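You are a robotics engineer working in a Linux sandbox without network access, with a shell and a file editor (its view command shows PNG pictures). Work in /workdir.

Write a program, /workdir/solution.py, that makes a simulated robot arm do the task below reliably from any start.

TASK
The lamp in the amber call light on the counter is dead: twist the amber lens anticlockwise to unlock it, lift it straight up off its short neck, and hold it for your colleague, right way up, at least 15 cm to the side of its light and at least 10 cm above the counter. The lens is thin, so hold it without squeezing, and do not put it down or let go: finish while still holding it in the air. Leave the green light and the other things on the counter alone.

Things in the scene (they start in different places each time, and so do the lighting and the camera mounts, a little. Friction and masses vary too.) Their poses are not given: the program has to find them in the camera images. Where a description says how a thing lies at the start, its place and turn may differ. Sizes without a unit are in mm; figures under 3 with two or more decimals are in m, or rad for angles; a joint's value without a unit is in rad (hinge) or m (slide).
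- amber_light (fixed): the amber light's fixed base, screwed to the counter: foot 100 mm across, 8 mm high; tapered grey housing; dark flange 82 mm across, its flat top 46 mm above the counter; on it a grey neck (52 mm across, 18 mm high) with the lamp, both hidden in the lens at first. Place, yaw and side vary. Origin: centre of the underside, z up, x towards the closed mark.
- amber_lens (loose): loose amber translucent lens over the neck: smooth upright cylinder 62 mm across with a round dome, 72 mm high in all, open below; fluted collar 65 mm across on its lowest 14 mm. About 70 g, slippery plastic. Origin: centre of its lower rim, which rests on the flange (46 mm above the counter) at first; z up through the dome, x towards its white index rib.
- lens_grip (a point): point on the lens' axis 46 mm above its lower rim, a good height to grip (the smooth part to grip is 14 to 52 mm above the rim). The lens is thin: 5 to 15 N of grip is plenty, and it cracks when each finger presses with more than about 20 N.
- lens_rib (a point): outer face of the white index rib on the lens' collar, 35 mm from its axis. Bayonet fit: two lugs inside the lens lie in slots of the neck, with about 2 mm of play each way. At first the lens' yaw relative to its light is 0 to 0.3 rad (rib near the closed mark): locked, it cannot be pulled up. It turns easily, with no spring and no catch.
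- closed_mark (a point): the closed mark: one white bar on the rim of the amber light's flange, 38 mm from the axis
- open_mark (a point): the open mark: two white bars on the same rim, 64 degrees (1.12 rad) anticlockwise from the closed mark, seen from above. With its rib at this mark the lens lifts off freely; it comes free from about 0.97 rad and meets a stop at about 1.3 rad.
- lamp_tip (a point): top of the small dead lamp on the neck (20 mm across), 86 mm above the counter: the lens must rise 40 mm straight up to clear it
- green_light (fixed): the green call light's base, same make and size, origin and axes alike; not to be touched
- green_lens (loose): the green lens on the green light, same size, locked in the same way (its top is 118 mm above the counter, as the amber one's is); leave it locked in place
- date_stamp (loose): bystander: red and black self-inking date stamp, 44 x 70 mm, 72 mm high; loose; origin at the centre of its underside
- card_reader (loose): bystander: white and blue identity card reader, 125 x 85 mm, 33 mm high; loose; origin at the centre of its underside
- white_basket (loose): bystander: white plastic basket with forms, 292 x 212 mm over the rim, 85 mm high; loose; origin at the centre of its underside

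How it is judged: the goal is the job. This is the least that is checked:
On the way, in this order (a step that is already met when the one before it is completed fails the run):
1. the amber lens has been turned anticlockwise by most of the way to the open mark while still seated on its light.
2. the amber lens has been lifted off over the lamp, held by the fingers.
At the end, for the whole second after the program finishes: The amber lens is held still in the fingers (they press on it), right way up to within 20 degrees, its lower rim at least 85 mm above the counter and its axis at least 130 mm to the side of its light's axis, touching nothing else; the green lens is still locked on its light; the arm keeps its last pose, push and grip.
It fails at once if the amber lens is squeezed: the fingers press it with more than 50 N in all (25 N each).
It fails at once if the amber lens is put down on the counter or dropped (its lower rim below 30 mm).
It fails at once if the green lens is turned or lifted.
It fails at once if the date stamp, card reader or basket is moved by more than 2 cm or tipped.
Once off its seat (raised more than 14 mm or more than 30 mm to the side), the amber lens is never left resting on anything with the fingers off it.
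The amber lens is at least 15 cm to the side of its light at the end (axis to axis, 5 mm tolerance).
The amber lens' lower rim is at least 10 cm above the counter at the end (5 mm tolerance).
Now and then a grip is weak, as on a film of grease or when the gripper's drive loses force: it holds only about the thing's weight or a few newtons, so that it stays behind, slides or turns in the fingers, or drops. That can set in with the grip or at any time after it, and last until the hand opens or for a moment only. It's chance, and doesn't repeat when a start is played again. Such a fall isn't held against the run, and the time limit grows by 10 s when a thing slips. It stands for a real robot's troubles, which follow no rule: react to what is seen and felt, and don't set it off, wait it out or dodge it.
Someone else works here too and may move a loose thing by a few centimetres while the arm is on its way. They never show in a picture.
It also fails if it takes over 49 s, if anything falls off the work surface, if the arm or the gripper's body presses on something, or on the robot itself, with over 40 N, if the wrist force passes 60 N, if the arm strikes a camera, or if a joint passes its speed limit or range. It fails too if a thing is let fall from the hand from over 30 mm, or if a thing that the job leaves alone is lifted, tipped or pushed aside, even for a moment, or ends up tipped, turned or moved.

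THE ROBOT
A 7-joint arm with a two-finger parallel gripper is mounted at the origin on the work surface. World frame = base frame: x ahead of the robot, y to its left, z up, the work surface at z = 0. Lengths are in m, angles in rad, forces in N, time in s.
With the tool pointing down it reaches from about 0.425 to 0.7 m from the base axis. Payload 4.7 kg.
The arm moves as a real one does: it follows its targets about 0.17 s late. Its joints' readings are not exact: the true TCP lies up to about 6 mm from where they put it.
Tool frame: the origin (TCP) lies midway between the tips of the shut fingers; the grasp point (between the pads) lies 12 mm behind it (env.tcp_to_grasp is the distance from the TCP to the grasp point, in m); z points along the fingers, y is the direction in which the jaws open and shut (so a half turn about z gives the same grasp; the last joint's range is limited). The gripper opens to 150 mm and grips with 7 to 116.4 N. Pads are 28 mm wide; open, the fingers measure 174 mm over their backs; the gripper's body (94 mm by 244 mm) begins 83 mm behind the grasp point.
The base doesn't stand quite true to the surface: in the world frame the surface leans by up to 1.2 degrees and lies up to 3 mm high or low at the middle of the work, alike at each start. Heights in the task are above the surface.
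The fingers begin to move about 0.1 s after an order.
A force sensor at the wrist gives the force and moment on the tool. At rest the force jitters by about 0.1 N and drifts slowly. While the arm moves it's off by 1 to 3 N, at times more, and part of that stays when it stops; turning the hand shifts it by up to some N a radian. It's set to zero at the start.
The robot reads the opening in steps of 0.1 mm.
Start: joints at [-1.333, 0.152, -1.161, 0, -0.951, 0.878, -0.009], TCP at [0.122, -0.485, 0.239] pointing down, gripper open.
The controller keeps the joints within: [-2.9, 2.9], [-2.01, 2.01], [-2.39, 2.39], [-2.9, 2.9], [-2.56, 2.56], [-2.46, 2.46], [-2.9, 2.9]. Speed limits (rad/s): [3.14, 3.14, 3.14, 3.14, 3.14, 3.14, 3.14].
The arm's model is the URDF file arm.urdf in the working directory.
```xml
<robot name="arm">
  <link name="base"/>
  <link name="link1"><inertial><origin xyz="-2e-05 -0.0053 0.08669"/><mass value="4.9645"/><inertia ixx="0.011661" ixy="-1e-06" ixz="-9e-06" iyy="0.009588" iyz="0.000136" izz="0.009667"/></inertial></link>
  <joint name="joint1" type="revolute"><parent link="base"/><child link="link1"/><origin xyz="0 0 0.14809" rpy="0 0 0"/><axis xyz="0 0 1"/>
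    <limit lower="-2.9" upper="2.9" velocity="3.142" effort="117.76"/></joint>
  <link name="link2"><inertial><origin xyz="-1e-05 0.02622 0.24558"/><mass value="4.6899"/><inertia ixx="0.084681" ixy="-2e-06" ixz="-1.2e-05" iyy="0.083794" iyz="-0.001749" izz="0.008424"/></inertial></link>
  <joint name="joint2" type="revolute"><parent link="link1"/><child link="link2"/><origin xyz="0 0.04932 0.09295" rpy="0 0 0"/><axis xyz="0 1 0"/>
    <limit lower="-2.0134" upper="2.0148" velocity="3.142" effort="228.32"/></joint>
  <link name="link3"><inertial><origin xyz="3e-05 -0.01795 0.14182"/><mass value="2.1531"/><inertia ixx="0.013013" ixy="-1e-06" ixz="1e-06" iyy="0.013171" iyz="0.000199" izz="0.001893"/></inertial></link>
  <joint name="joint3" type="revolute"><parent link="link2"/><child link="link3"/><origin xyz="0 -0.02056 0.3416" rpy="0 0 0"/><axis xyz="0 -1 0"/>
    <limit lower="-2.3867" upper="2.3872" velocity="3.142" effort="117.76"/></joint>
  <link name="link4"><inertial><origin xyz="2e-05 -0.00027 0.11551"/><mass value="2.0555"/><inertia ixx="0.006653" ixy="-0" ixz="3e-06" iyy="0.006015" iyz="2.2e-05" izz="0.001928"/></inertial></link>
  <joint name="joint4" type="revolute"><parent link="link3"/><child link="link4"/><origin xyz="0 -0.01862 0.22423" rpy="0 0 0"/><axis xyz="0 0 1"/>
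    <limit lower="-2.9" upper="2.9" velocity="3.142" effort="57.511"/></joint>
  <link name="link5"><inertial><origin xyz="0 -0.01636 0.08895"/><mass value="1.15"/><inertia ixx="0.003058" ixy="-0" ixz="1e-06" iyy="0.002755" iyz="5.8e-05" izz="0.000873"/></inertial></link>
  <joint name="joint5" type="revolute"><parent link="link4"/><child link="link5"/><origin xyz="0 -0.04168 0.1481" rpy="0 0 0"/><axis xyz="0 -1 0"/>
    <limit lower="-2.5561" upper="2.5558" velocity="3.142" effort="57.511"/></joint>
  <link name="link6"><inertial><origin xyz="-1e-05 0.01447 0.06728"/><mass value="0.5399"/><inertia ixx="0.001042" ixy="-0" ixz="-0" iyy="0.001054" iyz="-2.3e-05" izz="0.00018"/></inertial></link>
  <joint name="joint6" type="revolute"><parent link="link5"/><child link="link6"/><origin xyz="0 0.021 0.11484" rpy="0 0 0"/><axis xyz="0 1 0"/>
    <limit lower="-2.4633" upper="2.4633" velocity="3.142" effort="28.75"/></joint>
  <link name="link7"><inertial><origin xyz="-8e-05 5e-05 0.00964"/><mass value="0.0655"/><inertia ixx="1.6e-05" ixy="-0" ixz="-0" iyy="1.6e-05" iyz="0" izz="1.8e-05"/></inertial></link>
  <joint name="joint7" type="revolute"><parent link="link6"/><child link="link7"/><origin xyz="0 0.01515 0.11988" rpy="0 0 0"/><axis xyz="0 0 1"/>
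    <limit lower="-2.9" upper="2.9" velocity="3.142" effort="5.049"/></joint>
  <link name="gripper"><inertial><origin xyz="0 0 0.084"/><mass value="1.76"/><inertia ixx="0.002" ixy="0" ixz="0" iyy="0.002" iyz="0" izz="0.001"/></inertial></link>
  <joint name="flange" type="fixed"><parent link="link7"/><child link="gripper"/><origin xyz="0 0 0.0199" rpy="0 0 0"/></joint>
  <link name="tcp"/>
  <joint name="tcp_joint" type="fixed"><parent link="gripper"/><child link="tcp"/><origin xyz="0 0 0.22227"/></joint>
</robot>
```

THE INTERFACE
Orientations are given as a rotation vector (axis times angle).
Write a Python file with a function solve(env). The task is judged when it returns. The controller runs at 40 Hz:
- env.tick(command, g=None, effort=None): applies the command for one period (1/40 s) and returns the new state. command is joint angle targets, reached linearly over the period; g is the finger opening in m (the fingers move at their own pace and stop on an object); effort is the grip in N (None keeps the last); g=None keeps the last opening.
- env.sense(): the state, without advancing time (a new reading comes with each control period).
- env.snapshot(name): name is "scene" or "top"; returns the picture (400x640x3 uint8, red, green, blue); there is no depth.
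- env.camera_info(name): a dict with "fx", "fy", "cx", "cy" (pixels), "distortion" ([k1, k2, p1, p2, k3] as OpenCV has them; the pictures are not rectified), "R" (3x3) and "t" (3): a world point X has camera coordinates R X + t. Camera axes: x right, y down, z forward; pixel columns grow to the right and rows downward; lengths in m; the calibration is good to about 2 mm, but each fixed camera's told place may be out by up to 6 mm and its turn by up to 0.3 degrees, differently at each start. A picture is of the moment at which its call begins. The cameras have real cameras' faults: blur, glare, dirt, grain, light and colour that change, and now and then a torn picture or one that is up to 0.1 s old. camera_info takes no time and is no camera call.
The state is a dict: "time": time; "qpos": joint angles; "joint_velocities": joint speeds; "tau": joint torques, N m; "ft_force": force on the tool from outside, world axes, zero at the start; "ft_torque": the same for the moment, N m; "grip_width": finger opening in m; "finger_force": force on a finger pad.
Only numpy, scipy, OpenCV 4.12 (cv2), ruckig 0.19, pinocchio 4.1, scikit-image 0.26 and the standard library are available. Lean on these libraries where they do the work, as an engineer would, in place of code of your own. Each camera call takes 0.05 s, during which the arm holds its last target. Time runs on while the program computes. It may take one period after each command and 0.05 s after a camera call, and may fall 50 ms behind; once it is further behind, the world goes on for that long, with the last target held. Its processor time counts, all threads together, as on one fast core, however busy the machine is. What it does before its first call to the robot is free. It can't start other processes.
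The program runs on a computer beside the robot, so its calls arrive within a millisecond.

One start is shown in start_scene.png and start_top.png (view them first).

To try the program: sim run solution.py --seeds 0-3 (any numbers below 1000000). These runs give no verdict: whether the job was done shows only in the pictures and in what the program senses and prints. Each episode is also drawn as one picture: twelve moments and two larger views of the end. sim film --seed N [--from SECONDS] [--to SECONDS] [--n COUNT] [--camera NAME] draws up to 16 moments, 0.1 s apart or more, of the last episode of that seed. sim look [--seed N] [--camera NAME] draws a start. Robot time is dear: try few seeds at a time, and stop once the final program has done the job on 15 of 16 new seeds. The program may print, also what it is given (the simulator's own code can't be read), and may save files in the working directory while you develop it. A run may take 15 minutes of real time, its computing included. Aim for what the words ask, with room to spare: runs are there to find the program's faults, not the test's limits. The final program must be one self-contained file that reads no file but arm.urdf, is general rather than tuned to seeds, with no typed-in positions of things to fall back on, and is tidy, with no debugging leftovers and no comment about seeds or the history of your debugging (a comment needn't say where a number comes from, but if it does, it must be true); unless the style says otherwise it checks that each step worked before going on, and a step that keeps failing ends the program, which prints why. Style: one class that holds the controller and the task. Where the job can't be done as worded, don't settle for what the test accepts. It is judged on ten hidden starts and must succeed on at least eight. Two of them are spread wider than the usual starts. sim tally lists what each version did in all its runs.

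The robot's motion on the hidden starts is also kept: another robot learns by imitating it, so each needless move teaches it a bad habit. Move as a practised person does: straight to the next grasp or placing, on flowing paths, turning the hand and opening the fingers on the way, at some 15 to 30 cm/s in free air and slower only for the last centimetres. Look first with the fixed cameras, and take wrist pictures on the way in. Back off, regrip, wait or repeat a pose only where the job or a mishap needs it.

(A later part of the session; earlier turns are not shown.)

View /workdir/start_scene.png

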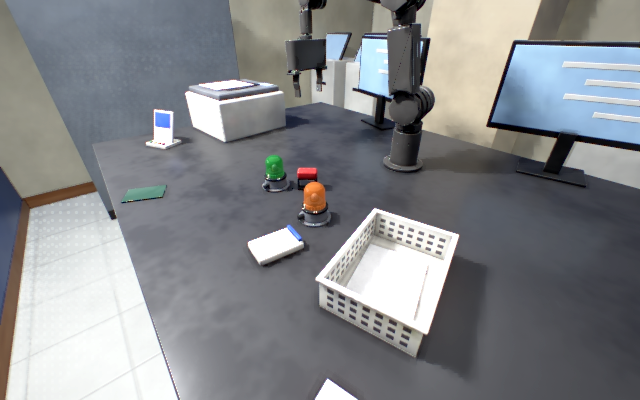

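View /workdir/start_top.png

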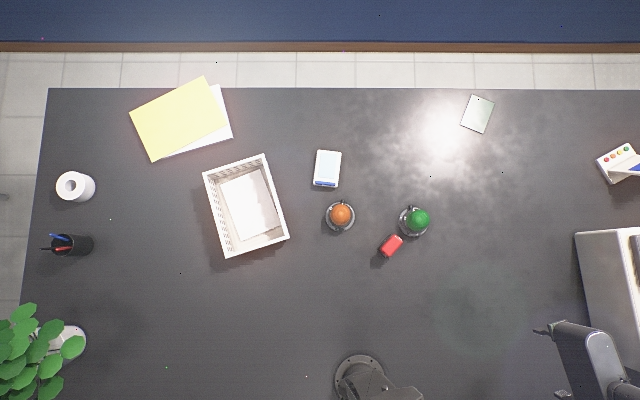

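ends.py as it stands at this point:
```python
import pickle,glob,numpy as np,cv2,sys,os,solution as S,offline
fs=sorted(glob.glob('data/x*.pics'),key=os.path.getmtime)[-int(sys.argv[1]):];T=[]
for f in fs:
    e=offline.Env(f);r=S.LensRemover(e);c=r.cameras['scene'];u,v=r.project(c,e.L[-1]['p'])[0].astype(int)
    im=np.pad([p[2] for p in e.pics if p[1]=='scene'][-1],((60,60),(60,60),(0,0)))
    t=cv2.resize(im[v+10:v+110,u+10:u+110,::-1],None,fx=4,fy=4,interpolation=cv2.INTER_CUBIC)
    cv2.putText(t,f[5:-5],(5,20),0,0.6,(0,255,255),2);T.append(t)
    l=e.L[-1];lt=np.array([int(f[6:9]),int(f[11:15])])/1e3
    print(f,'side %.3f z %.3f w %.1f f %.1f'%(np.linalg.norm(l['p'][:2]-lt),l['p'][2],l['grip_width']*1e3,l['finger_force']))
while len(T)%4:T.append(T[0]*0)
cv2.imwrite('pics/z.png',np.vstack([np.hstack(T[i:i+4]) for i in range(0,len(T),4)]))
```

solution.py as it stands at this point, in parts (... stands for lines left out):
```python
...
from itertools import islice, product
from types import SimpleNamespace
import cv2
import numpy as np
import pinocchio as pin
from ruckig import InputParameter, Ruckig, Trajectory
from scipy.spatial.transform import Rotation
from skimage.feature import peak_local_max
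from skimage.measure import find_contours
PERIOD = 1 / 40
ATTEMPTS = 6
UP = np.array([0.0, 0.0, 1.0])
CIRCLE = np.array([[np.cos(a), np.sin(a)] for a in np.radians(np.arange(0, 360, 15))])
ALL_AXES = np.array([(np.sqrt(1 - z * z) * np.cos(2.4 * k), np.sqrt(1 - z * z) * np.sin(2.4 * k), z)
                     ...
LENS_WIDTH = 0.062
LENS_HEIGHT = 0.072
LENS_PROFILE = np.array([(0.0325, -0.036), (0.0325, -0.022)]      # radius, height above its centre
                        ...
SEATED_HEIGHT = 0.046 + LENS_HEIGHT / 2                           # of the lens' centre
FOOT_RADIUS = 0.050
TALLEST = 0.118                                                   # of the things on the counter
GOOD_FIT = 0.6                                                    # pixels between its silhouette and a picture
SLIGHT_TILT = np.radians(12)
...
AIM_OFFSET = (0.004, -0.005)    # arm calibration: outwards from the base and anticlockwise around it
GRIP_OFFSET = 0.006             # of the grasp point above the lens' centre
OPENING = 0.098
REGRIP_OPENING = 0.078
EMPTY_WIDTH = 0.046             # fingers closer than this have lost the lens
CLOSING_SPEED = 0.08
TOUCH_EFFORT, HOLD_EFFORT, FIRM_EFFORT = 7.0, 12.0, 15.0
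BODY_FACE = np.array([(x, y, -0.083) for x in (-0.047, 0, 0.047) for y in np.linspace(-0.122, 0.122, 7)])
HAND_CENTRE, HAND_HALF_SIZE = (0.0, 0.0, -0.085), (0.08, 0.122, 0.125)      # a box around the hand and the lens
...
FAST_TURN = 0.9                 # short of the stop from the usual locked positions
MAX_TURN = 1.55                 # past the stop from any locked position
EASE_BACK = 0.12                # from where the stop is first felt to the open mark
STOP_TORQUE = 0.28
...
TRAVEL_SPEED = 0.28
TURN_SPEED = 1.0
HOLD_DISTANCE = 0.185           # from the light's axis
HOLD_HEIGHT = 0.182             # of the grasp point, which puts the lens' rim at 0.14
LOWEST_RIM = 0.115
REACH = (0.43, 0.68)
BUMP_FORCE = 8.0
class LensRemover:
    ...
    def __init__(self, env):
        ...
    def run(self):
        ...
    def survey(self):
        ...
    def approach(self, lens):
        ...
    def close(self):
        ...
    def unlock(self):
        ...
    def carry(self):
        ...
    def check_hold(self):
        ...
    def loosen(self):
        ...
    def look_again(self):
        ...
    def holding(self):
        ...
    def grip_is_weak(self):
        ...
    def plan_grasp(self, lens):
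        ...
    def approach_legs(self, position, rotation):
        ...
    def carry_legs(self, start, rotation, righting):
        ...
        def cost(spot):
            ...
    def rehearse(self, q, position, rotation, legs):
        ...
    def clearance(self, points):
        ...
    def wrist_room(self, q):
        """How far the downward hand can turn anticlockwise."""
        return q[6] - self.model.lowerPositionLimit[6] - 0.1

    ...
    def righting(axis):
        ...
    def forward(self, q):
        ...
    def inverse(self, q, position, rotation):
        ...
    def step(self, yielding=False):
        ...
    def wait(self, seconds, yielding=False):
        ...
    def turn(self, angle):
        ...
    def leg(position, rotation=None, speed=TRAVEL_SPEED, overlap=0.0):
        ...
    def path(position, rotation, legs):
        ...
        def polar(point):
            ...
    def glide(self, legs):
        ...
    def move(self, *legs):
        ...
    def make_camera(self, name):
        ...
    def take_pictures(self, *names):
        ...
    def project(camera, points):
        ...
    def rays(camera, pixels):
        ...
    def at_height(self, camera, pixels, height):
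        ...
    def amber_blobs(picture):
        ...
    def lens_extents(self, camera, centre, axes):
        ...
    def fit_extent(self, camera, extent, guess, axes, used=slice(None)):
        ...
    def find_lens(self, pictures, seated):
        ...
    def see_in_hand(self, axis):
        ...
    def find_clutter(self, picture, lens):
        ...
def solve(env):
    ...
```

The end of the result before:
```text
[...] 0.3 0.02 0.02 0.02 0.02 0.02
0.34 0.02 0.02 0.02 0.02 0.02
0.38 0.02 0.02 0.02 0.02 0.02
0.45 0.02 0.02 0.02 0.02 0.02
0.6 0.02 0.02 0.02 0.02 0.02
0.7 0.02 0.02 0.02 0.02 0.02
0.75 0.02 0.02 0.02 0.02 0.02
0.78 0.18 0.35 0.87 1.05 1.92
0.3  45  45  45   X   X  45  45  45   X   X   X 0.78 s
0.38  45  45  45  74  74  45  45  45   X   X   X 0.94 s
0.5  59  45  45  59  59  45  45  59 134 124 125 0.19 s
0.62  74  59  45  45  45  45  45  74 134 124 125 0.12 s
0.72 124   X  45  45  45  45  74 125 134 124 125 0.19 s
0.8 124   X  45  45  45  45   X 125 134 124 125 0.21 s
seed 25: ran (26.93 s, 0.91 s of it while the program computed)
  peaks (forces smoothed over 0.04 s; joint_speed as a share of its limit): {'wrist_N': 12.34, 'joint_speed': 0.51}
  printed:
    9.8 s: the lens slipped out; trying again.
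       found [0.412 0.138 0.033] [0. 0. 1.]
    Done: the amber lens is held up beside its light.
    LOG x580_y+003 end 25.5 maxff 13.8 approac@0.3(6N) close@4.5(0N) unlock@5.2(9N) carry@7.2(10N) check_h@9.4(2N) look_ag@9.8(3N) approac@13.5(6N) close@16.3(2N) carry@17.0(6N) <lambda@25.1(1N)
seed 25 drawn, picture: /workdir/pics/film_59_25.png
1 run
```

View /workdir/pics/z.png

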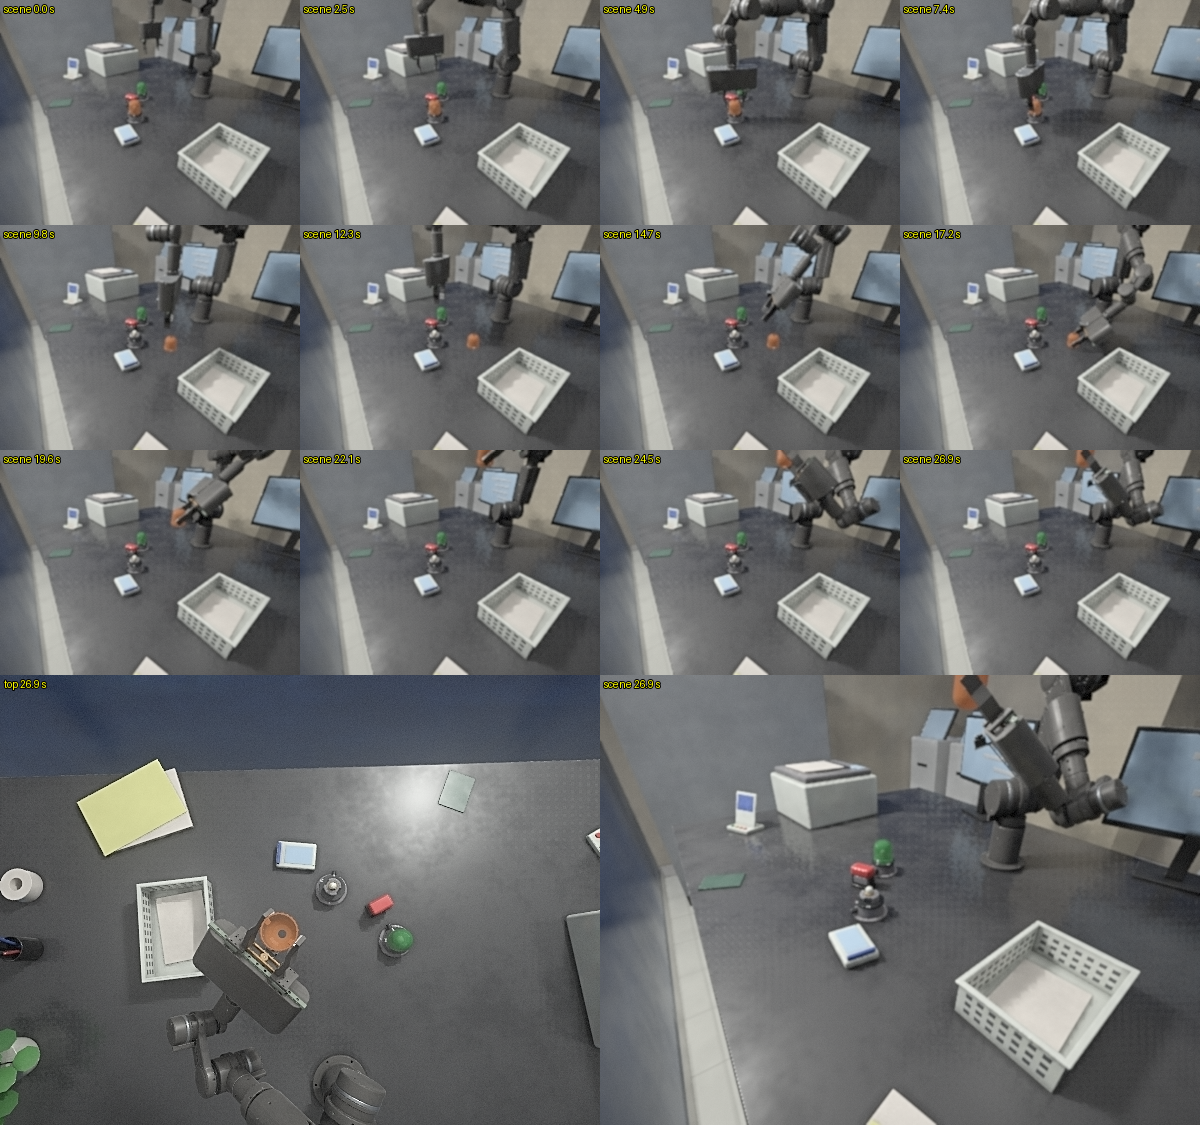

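```bash
cd /workdir; awk 'length>120{print FILENAME": "FNR": "length}' solution.py; sed -n 1,300p solution.py
```

```text
"""Twist the amber lens off its call light and hold it up beside the light.

The fixed cameras place the lens to a few millimetres; the rest is done by feel. The hand yields to the seated lens,
twists until the bayonet's stop is felt, eases back to the open mark, lifts and carries. A weak grip on the seat is
taken anew, and a lens that slips out is looked for and picked up again.

Positions are in the base frame, and the hand's is that of the grasp point between the pads. Each step of the task
returns None when it has worked, or else a few words on what went wrong.
"""
from itertools import islice, product
from types import SimpleNamespace

import cv2
import numpy as np
import pinocchio as pin
from ruckig import InputParameter, Ruckig, Trajectory
from scipy.spatial.transform import Rotation
from skimage.feature import peak_local_max
from skimage.measure import find_contours

PERIOD = 1 / 40
ATTEMPTS = 6
UP = np.array([0.0, 0.0, 1.0])
CIRCLE = np.array([[np.cos(a), np.sin(a)] for a in np.radians(np.arange(0, 360, 15))])
ALL_AXES = np.array([(np.sqrt(1 - z * z) * np.cos(2.4 * k), np.sqrt(1 - z * z) * np.sin(2.4 * k), z)
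                     for k, z in enumerate(np.linspace(0.999, -0.999, 1600))])    # an even spiral over the sphere

# The lens and its light (m)
LENS_WIDTH = 0.062
LENS_HEIGHT = 0.072
LENS_PROFILE = np.array([(0.0325, -0.036), (0.0325, -0.022)]      # radius, height above its centre
                        + [(0.031 * np.cos(a), 0.016 + 0.020 * np.sin(a)) for a in np.linspace(0, 1.5, 6)])
SEATED_HEIGHT = 0.046 + LENS_HEIGHT / 2                           # of the lens' centre
FOOT_RADIUS = 0.050
TALLEST = 0.118                                                   # of the things on the counter
GOOD_FIT = 0.6                                                    # pixels between its silhouette and a picture
SLIGHT_TILT = np.radians(12)

# The hand
AIM_OFFSET = (0.004, -0.005)    # arm calibration: outwards from the base and anticlockwise around it
GRIP_OFFSET = 0.006             # of the grasp point above the lens' centre
OPENING = 0.098
REGRIP_OPENING = 0.078
EMPTY_WIDTH = 0.046             # fingers closer than this have lost the lens
CLOSING_SPEED = 0.08
TOUCH_EFFORT, HOLD_EFFORT, FIRM_EFFORT = 7.0, 12.0, 15.0
BODY_FACE = np.array([(x, y, -0.083) for x in (-0.047, 0, 0.047) for y in np.linspace(-0.122, 0.122, 7)])
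HAND_CENTRE, HAND_HALF_SIZE = (0.0, 0.0, -0.085), (0.08, 0.122, 0.125)      # a box around the hand and the lens

# Twisting (rad, N m)
FAST_TURN = 0.9                 # short of the stop from the usual locked positions
MAX_TURN = 1.55                 # past the stop from any locked position
EASE_BACK = 0.12                # from where the stop is first felt to the open mark
STOP_TORQUE = 0.28

# Travelling
TRAVEL_SPEED = 0.28
TURN_SPEED = 1.0
HOLD_DISTANCE = 0.185           # from the light's axis
HOLD_HEIGHT = 0.182             # of the grasp point, which puts the lens' rim at 0.14
LOWEST_RIM = 0.115
REACH = (0.43, 0.68)
BUMP_FORCE = 8.0


class LensRemover:
    """The arm's controller and the task."""

    def __init__(self, env):
        self.env = env
        self.model = pin.buildModelFromUrdf("arm.urdf")
        tcp = self.model.frames[self.model.getFrameId("tcp")]
        placement = tcp.placement * pin.SE3(np.eye(3), -env.tcp_to_grasp * UP)
        self.frame = self.model.addFrame(pin.Frame("grasp", tcp.parentJoint, placement, pin.FrameType.OP_FRAME))
        self.data = self.model.createData()
        self.cameras = {name: self.make_camera(name) for name in ("top", "scene")}
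        self.state = env.sense()
        self.q = np.array(self.state["qpos"])
        self.position, self.rotation = self.forward(self.q)
        self.opening, self.effort = self.state["grip_width"], TOUCH_EFFORT
        self.force_zero = np.zeros(3)
        self.weak_periods = 0       # for how long the pads have pressed much less than ordered
        self.light = None           # the lens' centre when on its seat
        self.locked = True
        self.clutter = None         # outlines of the other things, as points seen from above
        self.grasp = None           # where the lens is taken, and how the hand then holds it right way up

    # ---------------------------------------------------------------------------------------------------- the task

    def run(self):
        trouble = self.approach(self.survey())
        for attempt in range(1, ATTEMPTS + 1):
            trouble = trouble or self.close() or self.unlock() or self.carry() or self.check_hold()
            if trouble is None:
                print("Done: the amber lens is held up beside its light.")
                return
            if attempt == ATTEMPTS:
                raise RuntimeError(trouble)
            print(f"{self.state['time']:.1f} s: {trouble}; trying again.")
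            if self.holding() and self.position[2] < self.grasp.position[2] + 0.065:
                trouble = self.loosen()
            else:
                trouble = self.approach(self.look_again())

    def survey(self):
        """Find the seated lens and the things around it, and make the two cameras agree on its place."""
        for _ in range(ATTEMPTS):
            pictures = self.take_pictures("top", "scene")
            lens = self.find_lens(pictures, seated=True)
            if lens is not None:
                for view in lens.views:
                    view.camera.origin = view.camera.origin + view.across @ (lens.centre - view.camera.origin)
                self.light = lens.centre
                self.clutter = self.find_clutter(pictures["top"], lens)
                return lens
        raise RuntimeError("the amber lens is not to be seen")

    def approach(self, lens):
        """Swing over the lens and come down with the open fingers either side of it."""
        self.grasp = self.plan_grasp(lens)
        self.opening, self.effort = OPENING, TOUCH_EFFORT
        usual = self.state["ft_force"][2]
        for _ in self.glide(self.approach_legs(self.grasp.position, self.grasp.rotation)):
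            usual += (self.state["ft_force"][2] - usual) * PERIOD
            if self.state["ft_force"][2] - usual > BUMP_FORCE and self.position[2] < TALLEST + 0.02:
                self.position = self.forward(self.state["qpos"])[0] + 0.02 * UP
                self.wait(0.3)
                return "the hand came down on something"
        self.wait(0.1)
        return None

    def close(self):
        """Close gently, letting the lens centre the hand, then grip."""
        self.opening, self.effort = self.state["grip_width"], TOUCH_EFFORT
        for count in range(round(1.5 / PERIOD)):
            self.opening = max(self.opening - CLOSING_SPEED * PERIOD, EMPTY_WIDTH - 0.006)
            if count < 6:
                self.force_zero += (self.state["ft_force"] - self.force_zero) / min(count + 1, 2)
            self.step(yielding=True)
            if self.state["grip_width"] < LENS_WIDTH + 0.002 and self.state["finger_force"] > TOUCH_EFFORT / 2:
                break
        self.opening, self.effort = EMPTY_WIDTH - 0.006, HOLD_EFFORT
        self.wait(0.1, yielding=True)
        return None if self.holding() else "the fingers missed the lens"

    def unlock(self):
        """Twist anticlockwise until the stop is felt, then ease back to the open mark."""
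        if not self.locked:
            return None
        torque_zero = self.state["ft_torque"][2]
        turned, speed, felt = 0.0, 0.0, 0
        while felt < 2:
            if self.grip_is_weak():
                return "the grip went weak in the twist"
            if turned > MAX_TURN:
                return "the fingers slid round without meeting the stop"
            speed += np.clip(TURN_SPEED * (1.0 if turned < FAST_TURN else 0.5) - speed, -3 * PERIOD, 4 * PERIOD)
            turned += speed * PERIOD
            self.turn(speed * PERIOD)
            felt = felt + 1 if torque_zero - self.state["ft_torque"][2] > STOP_TORQUE else 0
        lead = pin.log3(self.rotation @ self.forward(self.state["qpos"])[1].T)[2]
        for _ in range(10):
            self.turn(-(lead + EASE_BACK) / 10)
        self.locked = False
        return None

    def carry(self):
        """Lift the lens straight up and take it to the side, right way up."""
        start, pulling = self.position, 0
        for _ in self.glide(self.carry_legs(start, self.rotation, self.grasp.righting)):
            if not self.holding():
                return "the lens slipped out"
            if self.position[2] - start[2] < 0.005 and self.grip_is_weak():
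                return "the grip went weak before the lift"
            pulling = pulling + 1 if self.force_zero[2] - self.state["ft_force"][2] > BUMP_FORCE else 0
            if pulling >= 3:
                if np.linalg.norm((start - self.light)[:2]) > LENS_WIDTH / 2 or self.position[2] - start[2] > 0.06:
                    raise RuntimeError("the hand is caught on something")
                self.locked = True
                return "the lens is still locked"
        return None

    def check_hold(self):
        """See that the lens hangs still, upright and high enough, and put that right if it has moved in the fingers."""
        axis, last_rim = self.rotation.T @ UP, None
        for _ in range(2 * ATTEMPTS):
            self.wait(0.25)
            seen = self.see_in_hand(self.rotation @ axis)
            pressing = self.state["finger_force"] > 0.1
            if not self.holding() or (seen is None and not pressing):
                return "the lens slipped out"
            if seen is None:
                print("The camera has no clear view of the lens; going by feel.")
                seen = SimpleNamespace(rim=LOWEST_RIM, axis=UP)
            if last_rim is None or abs(seen.rim - last_rim) > 0.003 or not pressing:
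                self.effort = self.effort if last_rim is None else FIRM_EFFORT
                last_rim = seen.rim
            elif seen.axis[2] < np.cos(SLIGHT_TILT) or seen.rim < LOWEST_RIM:
                print("The lens has moved in the fingers; setting it right.")
                axis, last_rim = self.rotation.T @ seen.axis, None
                higher = self.position + max(LOWEST_RIM + 0.015 - seen.rim, 0) * UP
                leg = self.leg(higher, self.righting(seen.axis) @ self.rotation, speed=0.15)
                if self.rehearse(self.q, self.position, self.rotation, [leg]) is None:
                    raise RuntimeError("the arm cannot turn the lens upright")
                self.move(leg)
            else:
                return None
        raise RuntimeError("the lens does not hang still and upright in the fingers")

    def loosen(self):
        """Open a little around the resting lens for a fresh grip, winding the wrist back if it is short of room."""
        self.position = np.append(self.position[:2], self.grasp.position[2])
        self.opening = REGRIP_OPENING
        self.wait(0.25)
        short = self.wrist_room(self.q) - MAX_TURN
        if self.locked and short < 0:
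            self.move(self.leg(self.position, pin.exp3(short * UP) @ self.rotation))
        return None

    def look_again(self):
        """Find the lens after it got away: still on its seat, or else wherever it came to rest."""
        self.opening = max(self.opening, REGRIP_OPENING)
        self.wait(0.3)
        if not self.locked:
            lens = self.find_lens(self.take_pictures("scene"), seated=True)
            if lens is not None and lens.misfit < GOOD_FIT and np.linalg.norm(lens.centre - self.light) < 0.007:
                return SimpleNamespace(centre=self.light, axis=UP)
        # Swing the arm out of the top camera's view.
        bearing = np.arctan2(self.position[1], self.position[0])
        bearing += -0.5 if bearing > -0.9 else 0.9
        high = np.append(self.position[:2], max(self.position[2], HOLD_HEIGHT))
        aside = np.array([0.5 * np.cos(bearing), 0.5 * np.sin(bearing), HOLD_HEIGHT + 0.04])
        downwards = self.righting(-self.rotation[:, 2]) @ self.rotation
        self.move(self.leg(high, speed=0.2), self.leg(aside, downwards, overlap=0.3))
        last = None
        for _ in range(2 * ATTEMPTS):
            pictures = self.take_pictures("top", "scene")
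            lens = self.find_lens(pictures, seated=self.locked)
            if lens is not None and last is not None and np.linalg.norm(lens.centre - last.centre) < 0.003:
                self.clutter = self.find_clutter(pictures["top"], lens)
                return lens
            last = lens
        raise RuntimeError("the lens is not to be seen at rest")

    def holding(self):
        return EMPTY_WIDTH < self.state["grip_width"] < LENS_WIDTH + 0.014

    def grip_is_weak(self):
        return self.weak_periods >= 3

    # ---------------------------------------------------------------------------------------------------- planning

    def plan_grasp(self, lens):
        """The grasp across the lens that keeps clear of other things, needs little turning and can be carried out."""
        point = lens.centre + GRIP_OFFSET * lens.axis
        outwards = np.append(point[:2], 0) / np.linalg.norm(point[:2])
        position = point + AIM_OFFSET[0] * outwards + AIM_OFFSET[1] * np.cross(UP, outwards)
        level = np.cross(UP, lens.axis) if lens.axis[2] < 1 else self.rotation[:, 1] * [1, 1, 0]
        level = level / np.linalg.norm(level)
        along_axis = np.column_stack([np.cross(lens.axis, level), level, -lens.axis])

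        options = []
        leans = [0] if lens.axis[2] > 0.8 else np.radians([-135, -125, -75, -60, -45, 0, 45, 60, 75, 125, 135])
        for spin, lean in product(np.radians(np.arange(0, 360, 10)), leans):
            rotation = along_axis @ pin.rpy.rpyToMatrix(0, lean, spin)
            if rotation[2, 2] < -0.55 and abs(rotation[2, 1]) < 0.15:
                fingers = point + np.outer([-1, 1], rotation[:, 1]) * (OPENING / 2 + 0.006)
                body = point + BODY_FACE @ rotation.T
                crowding = np.maximum(0.03 - self.clearance(body), 0) @ np.maximum(TALLEST + 0.012 - body[:, 2], 0)
                turning = np.linalg.norm(pin.log3(rotation @ self.rotation.T))
                cost = 20 * crowding - min(self.clearance(fingers).min(), 0.07) + 0.01 * turning + 0.02 * abs(lean)
                options.append((cost, rotation))

        for _, rotation in sorted(options, key=lambda option: option[0]):
            q = self.rehearse(self.q, self.position, self.rotation, self.approach_legs(position, rotation))
            if q is None or (self.locked and self.wrist_room(q) < MAX_TURN):
                continue
            # A hand that ends up tilted may be turned about the vertical to spare the joints.
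            holds = []
            for yaw in [0] if lens.axis[2] > 0.8 else np.radians(np.arange(-150, 151, 30)):
                righting = pin.exp3(yaw * UP) @ self.righting(lens.axis)
                end = self.rehearse(q, position, rotation, self.carry_legs(position, rotation, righting))
                if end is not None:
                    holds.append((np.linalg.norm((end - q)[:6]) + abs(end[3]), righting))
            if holds:
                righting = min(holds, key=lambda hold: hold[0])[1]
                return SimpleNamespace(position=position, rotation=rotation, righting=righting)
        raise RuntimeError("the lens is out of the hand's reach")

    def approach_legs(self, position, rotation):
        above = np.append(position[:2], max(TALLEST + 0.045, position[2] + 0.06))
        return [self.leg(above, rotation), self.leg(position, speed=0.14, overlap=0.55)]

    def carry_legs(self, start, rotation, righting):
        """Straight up until clear of the lamp, then over bare counter to a spot beside the light."""
        def cost(spot):
            radius = np.linalg.norm(spot)
            room = self.clearance(np.linspace(start[:2], spot, 7)[2:])
            return (5 * max(REACH[0] - radius, radius - REACH[1], 0) + 0.05 * abs(radius - np.mean(REACH))
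                    + 0.5 * np.linalg.norm(spot - start[:2]) - min(room.min(), 0.06) - min(room[-1], 0.12))
```

```bash
cd /workdir; python3 - <<'E'
s=open('solution.py').read()
s=s.replace('''"""How far the downward hand can turn anticlockwise."""
        return q[6] - self.model.lowerPositionLimit[6] - 0.1''','''"""How far the downward hand can turn anticlockwise, keeping some of the joint's range for the carry."""
        return q[6] - self.model.lowerPositionLimit[6] - 0.4''')
open('solution.py','w').write(s)
E
cat > filmends.py <<'E'
import cv2,glob,sys,numpy as np,os
T=[]
for s in range(int(sys.argv[1]),int(sys.argv[2])+1):
    im=cv2.imread(max(glob.glob(f'pics/film_*_{s}.png'),key=os.path.getmtime))
    t=np.hstack([cv2.resize(im[:225,:300][40:200,60:280],None,fx=2,fy=2,interpolation=cv2.INTER_CUBIC),im[755:1075,720:1160]]);cv2.putText(t,str(s),(5,25),0,.8,(0,255,255),2);T.append(t)
cv2.imwrite('pics/z.png',np.vstack([np.hstack(T[i:i+2]) for i in range(0,len(T),2)]))
E
sim run solution.py --seeds 1000-1007 | grep -v drawn; python3 filmends.py 1000 1007
```

View /workdir/pics/z.png

```text
seed 1000: ran (10.55 s)
  peaks (forces smoothed over 0.04 s; joint_speed as a share of its limit): {'wrist_N': 6.41, 'joint_speed': 0.32}
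  printed:
    Done: the amber lens is held up beside its light.
seed 1001: ran (10.95 s)
  peaks (forces smoothed over 0.04 s; joint_speed as a share of its limit): {'wrist_N': 12.79, 'joint_speed': 0.32}
  printed:
    Done: the amber lens is held up beside its light.
seed 1002: ran (12.4 s, 0.07 s of it while the program computed)
  peaks (forces smoothed over 0.04 s; joint_speed as a share of its limit): {'wrist_N': 7.11, 'joint_speed': 0.32}
  printed:
    6.8 s: the fingers slid round without meeting the stop; trying again.
    Done: the amber lens is held up beside its light.
seed 1003: ran (12.44 s, 0.07 s of it while the program computed)
  peaks (forces smoothed over 0.04 s; joint_speed as a share of its limit): {'wrist_N': 6.73, 'joint_speed': 0.32}
  printed:
    Done: the amber lens is held up beside its light.
seed 1004: ran (11.42 s)
  peaks (forces smoothed over 0.04 s; joint_speed as a share of its limit): {'wrist_N': 10.54, 'joint_speed': 0.32}
  printed:
    The camera has no clear view of the lens; going by feel.
    The camera has no clear view of the lens; going by feel.
    Done: the amber lens is held up beside its light.
seed 1005: ran (11.8 s)
  peaks (forces smoothed over 0.04 s; joint_speed as a share of its limit): {'wrist_N': 9.77, 'joint_speed': 0.32}
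  printed:
    Done: the amber lens is held up beside its light.
seed 1006: ran (10.77 s)
  peaks (forces smoothed over 0.04 s; joint_speed as a share of its limit): {'wrist_N': 6.5, 'joint_speed': 0.32}
  printed:
    Done: the amber lens is held up beside its light.
seed 1007: ran (11.57 s, 0.07 s of it while the program computed)
  peaks (forces smoothed over 0.04 s; joint_speed as a share of its limit): {'wrist_N': 13.18, 'joint_speed': 0.32}
  printed:
    Done: the amber lens is held up beside its light.
8 run
```

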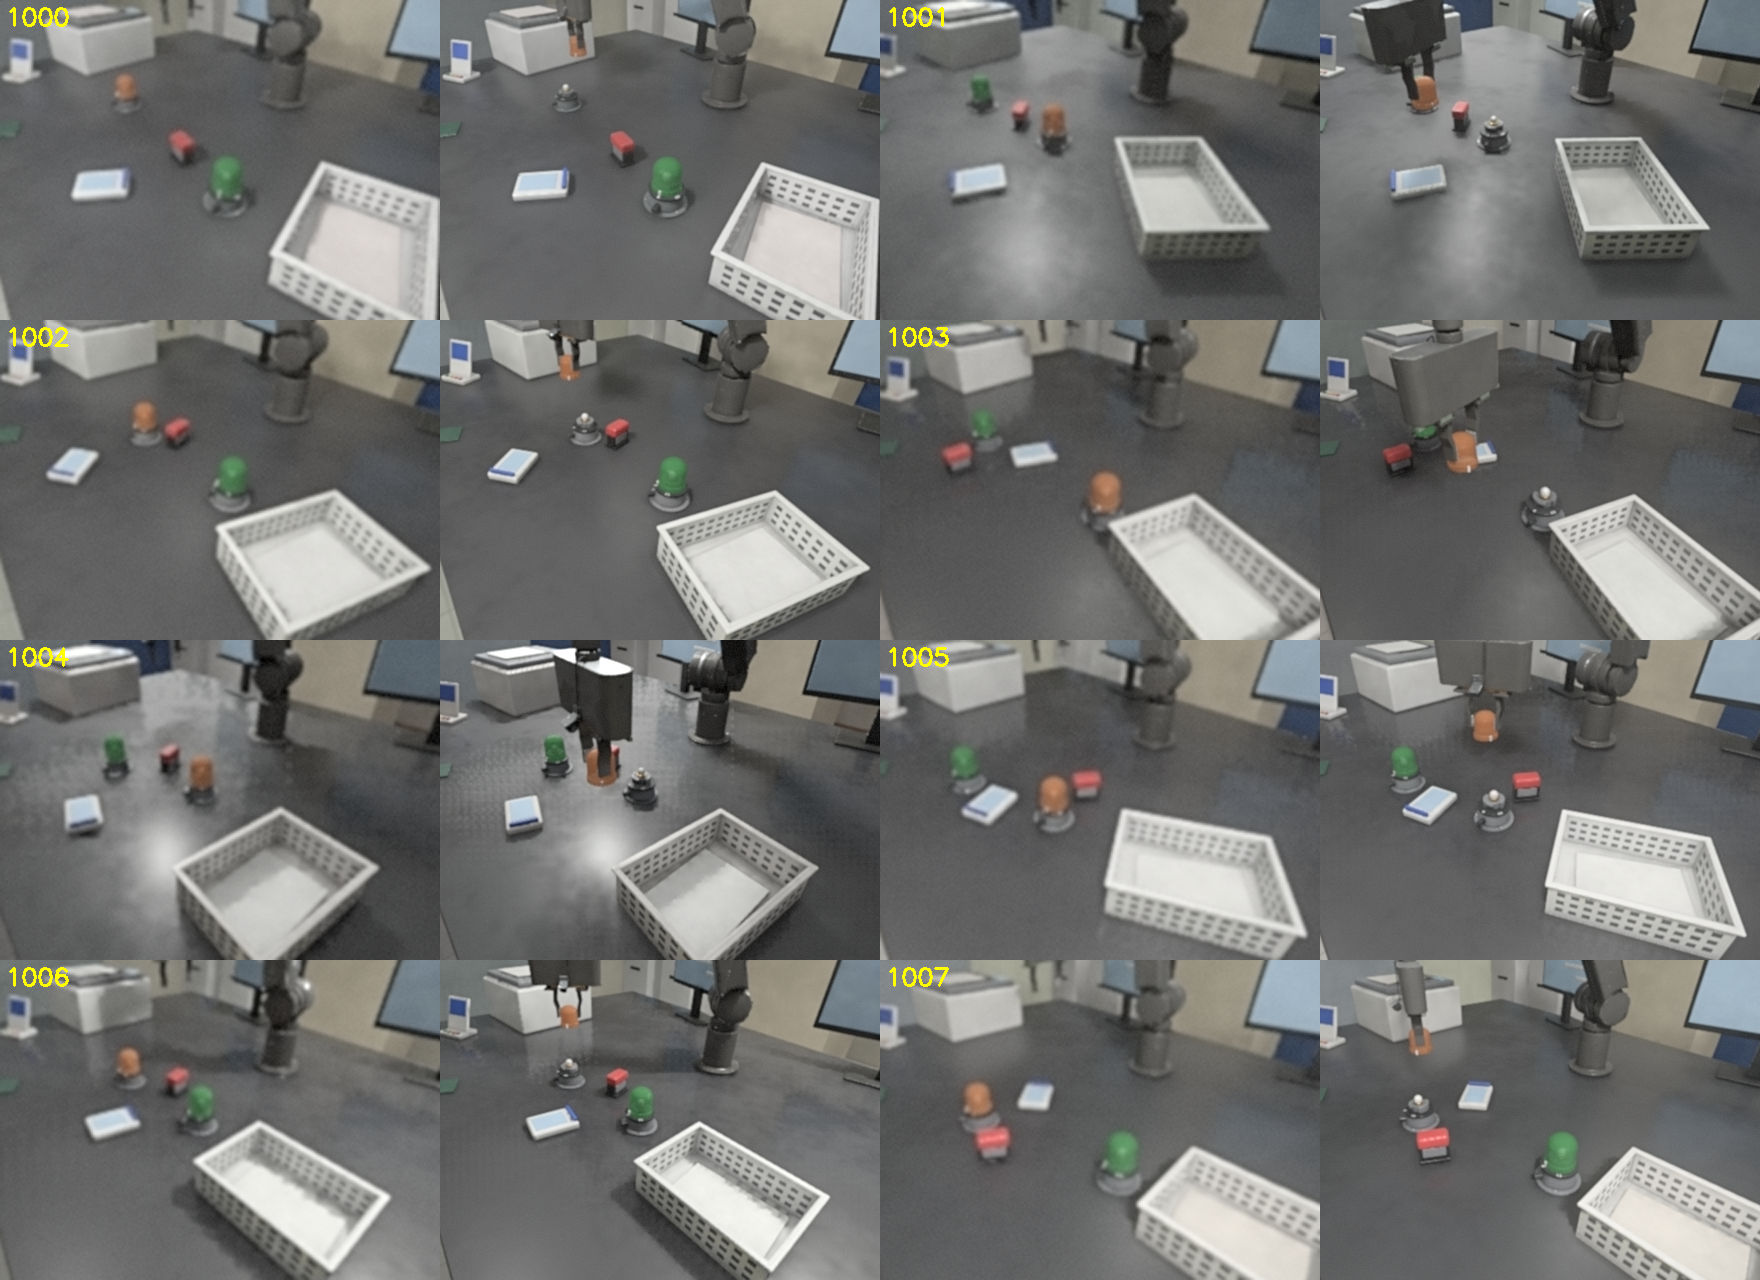

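```bash
cd /workdir; sim run solution.py --seeds 1008-1015 | grep -v drawn; python3 filmends.py 1008 1015; cp pics/film_*_1001.png pics/z2.png; sim tally solution.py
```

View /workdir/pics/z.png

View /workdir/pics/z2.png

```text
seed 1008: ran (10.58 s, 0.06 s of it while the program computed)
  peaks (forces smoothed over 0.04 s; joint_speed as a share of its limit): {'wrist_N': 8.69, 'joint_speed': 0.32}
  printed:
    Done: the amber lens is held up beside its light.
seed 1009: ran (12.29 s, 0.07 s of it while the program computed)
  peaks (forces smoothed over 0.04 s; joint_speed as a share of its limit): {'wrist_N': 10.54, 'joint_speed': 0.32}
  printed:
    Done: the amber lens is held up beside its light.
seed 1010: ran (10.93 s, 0.06 s of it while the program computed)
  peaks (forces smoothed over 0.04 s; joint_speed as a share of its limit): {'wrist_N': 13.08, 'joint_speed': 0.32}
  printed:
    Done: the amber lens is held up beside its light.
seed 1011: ran (10.63 s, 0.06 s of it while the program computed)
  peaks (forces smoothed over 0.04 s; joint_speed as a share of its limit): {'wrist_N': 9.43, 'joint_speed': 0.32}
  printed:
    Done: the amber lens is held up beside its light.
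seed 1012: ran (12.61 s, 0.06 s of it while the program computed)
  peaks (forces smoothed over 0.04 s; joint_speed as a share of its limit): {'wrist_N': 7.8, 'joint_speed': 0.32}
  printed:
    Done: the amber lens is held up beside its light.
seed 1013: ran (11.85 s, 0.05 s of it while the program computed)
  peaks (forces smoothed over 0.04 s; joint_speed as a share of its limit): {'wrist_N': 5.74, 'joint_speed': 0.32}
  printed:
    Done: the amber lens is held up beside its light.
seed 1014: ran (14.35 s)
  peaks (forces smoothed over 0.04 s; joint_speed as a share of its limit): {'wrist_N': 4.97, 'joint_speed': 0.32}
  printed:
    6.9 s: the fingers slid round without meeting the stop; trying again.
    Done: the amber lens is held up beside its light.
seed 1015: ran (10.1 s)
  peaks (forces smoothed over 0.04 s; joint_speed as a share of its limit): {'wrist_N': 6.66, 'joint_speed': 0.32}
  printed:
    Done: the amber lens is held up beside its light.
8 run
versions 1-2: 12 runs
version 3, exp1.py: 1 runs, on seeds 2; peak wrist force 22 N, highest fall 0 mm, largest shift of a thing to be left alone 0 mm
version 4, dev.py: 4 runs, on seeds 0-3; peak wrist force 16 N, highest fall 0 mm, largest shift of a thing to be left alone 0 mm
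version 5, dev.py: 10 runs, on seeds 4-13; peak wrist force 16 N, highest fall 0 mm, largest shift of a thing to be left alone 0 mm
version 6, dev.py: 8 runs, on seeds 14-21; peak wrist force 15 N, highest fall 4 mm, largest shift of a thing to be left alone 0 mm
version 7, dev.py: 6 runs, on seeds 22-27; peak wrist force 14 N, highest fall 115 mm, largest shift of a thing to be left alone 0 mm
version 8, dev.py: 4 runs, on seeds 28-31; peak wrist force 18 N, highest fall 0 mm, largest shift of a thing to be left alone 0 mm
version 9, dev.py: 5 runs, on seeds 32-36; peak wrist force 47 N, highest fall 20 mm, largest shift of a thing to be left alone 0 mm
version 10, dev.py: 4 runs, on seeds 37-40; peak wrist force 15 N, highest fall 54 mm, largest shift of a thing to be left alone 0 mm
version 11, dev.py: 3 runs, on seeds 36-38; peak wrist force 12 N, highest fall 54 mm, largest shift of a thing to be left alone 0 mm
version 12, dev.py: 1 runs, on seeds 25; peak wrist force 39 N, highest fall 117 mm, largest shift of a thing to be left alone 0 mm
version 13, dev.py: 1 runs, on seeds 25; peak wrist force 12 N, highest fall 110 mm, largest shift of a thing to be left alone 0 mm
version 14, solution.py as it stands: 16 runs, on seeds 1000-1015; peak wrist force 13 N, highest fall 0 mm, largest shift of a thing to be left alone 0 mm
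```

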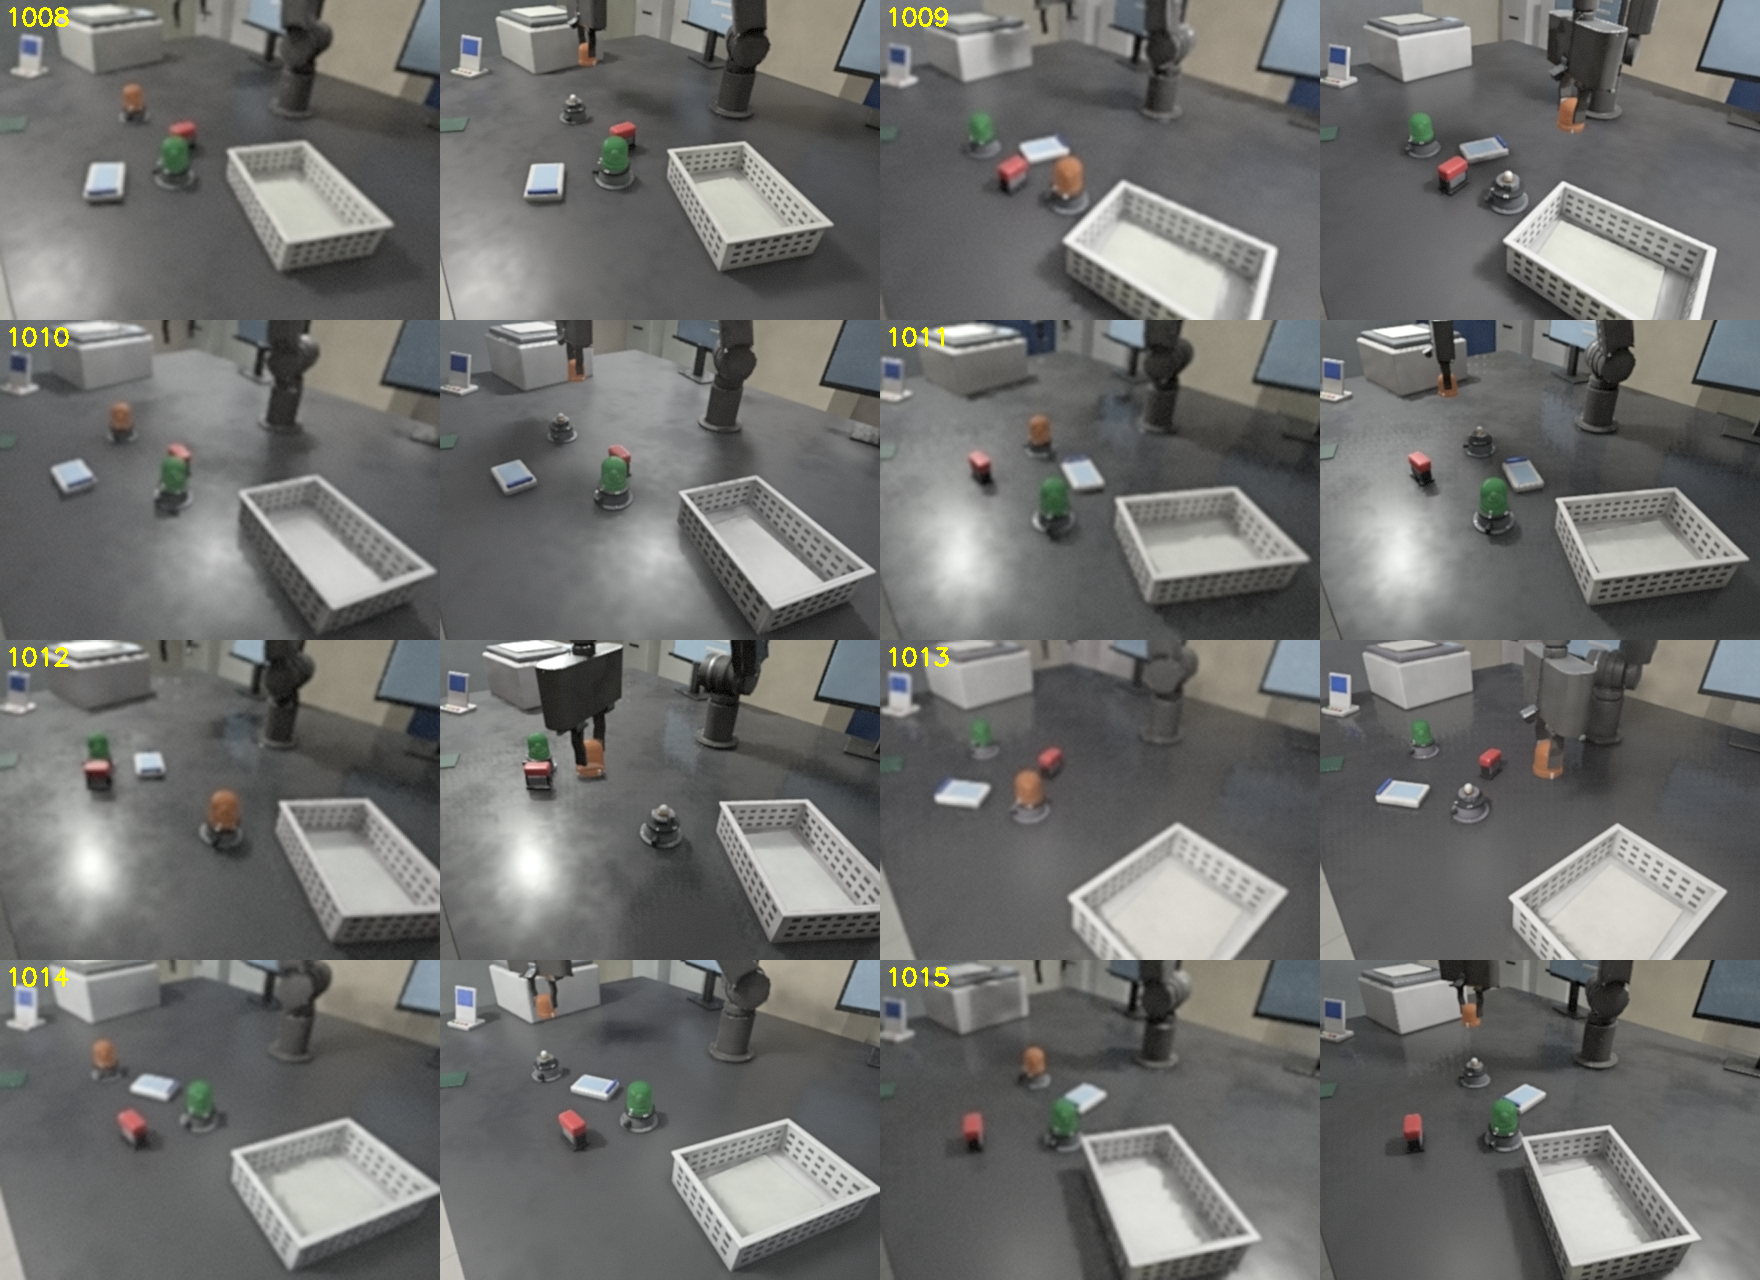

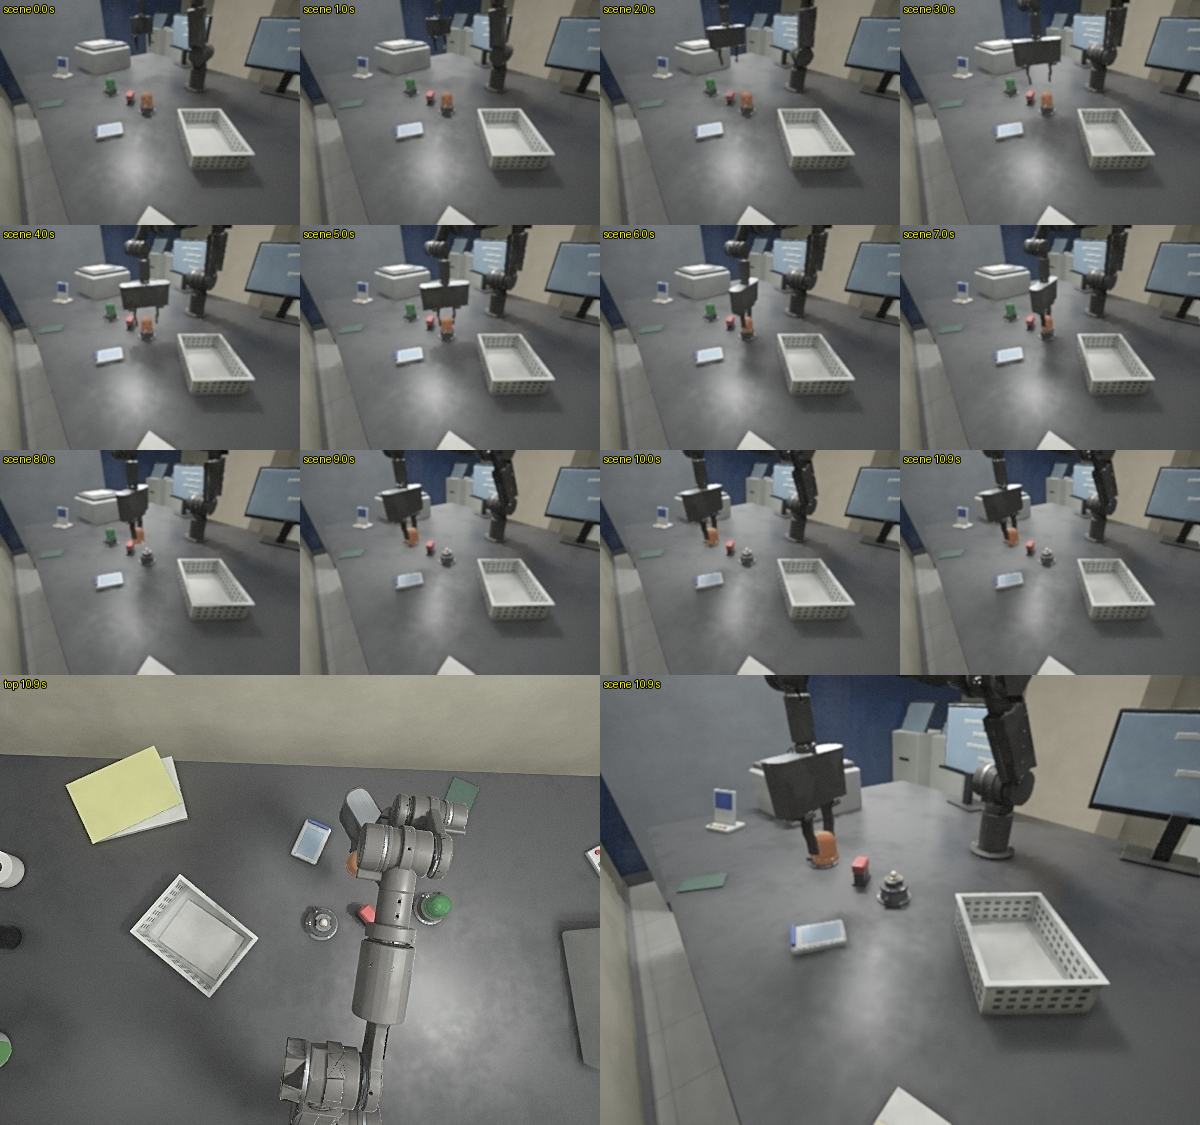

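```bash
cd /workdir; mkdir -p dev; for f in *; do case $f in solution.py|arm.urdf|start_scene.png|start_top.png|pics|dev) ;; *) mv "$f" dev/;; esac; done; ls; sim tally solution.py | tail -1
```

```text
arm.urdf
dev
pics
solution.py
start_scene.png
start_top.png
version 14, solution.py as it stands: 16 runs, on seeds 1000-1015; peak wrist force 13 N, highest fall 0 mm, largest shift of a thing to be left alone 0 mm
```

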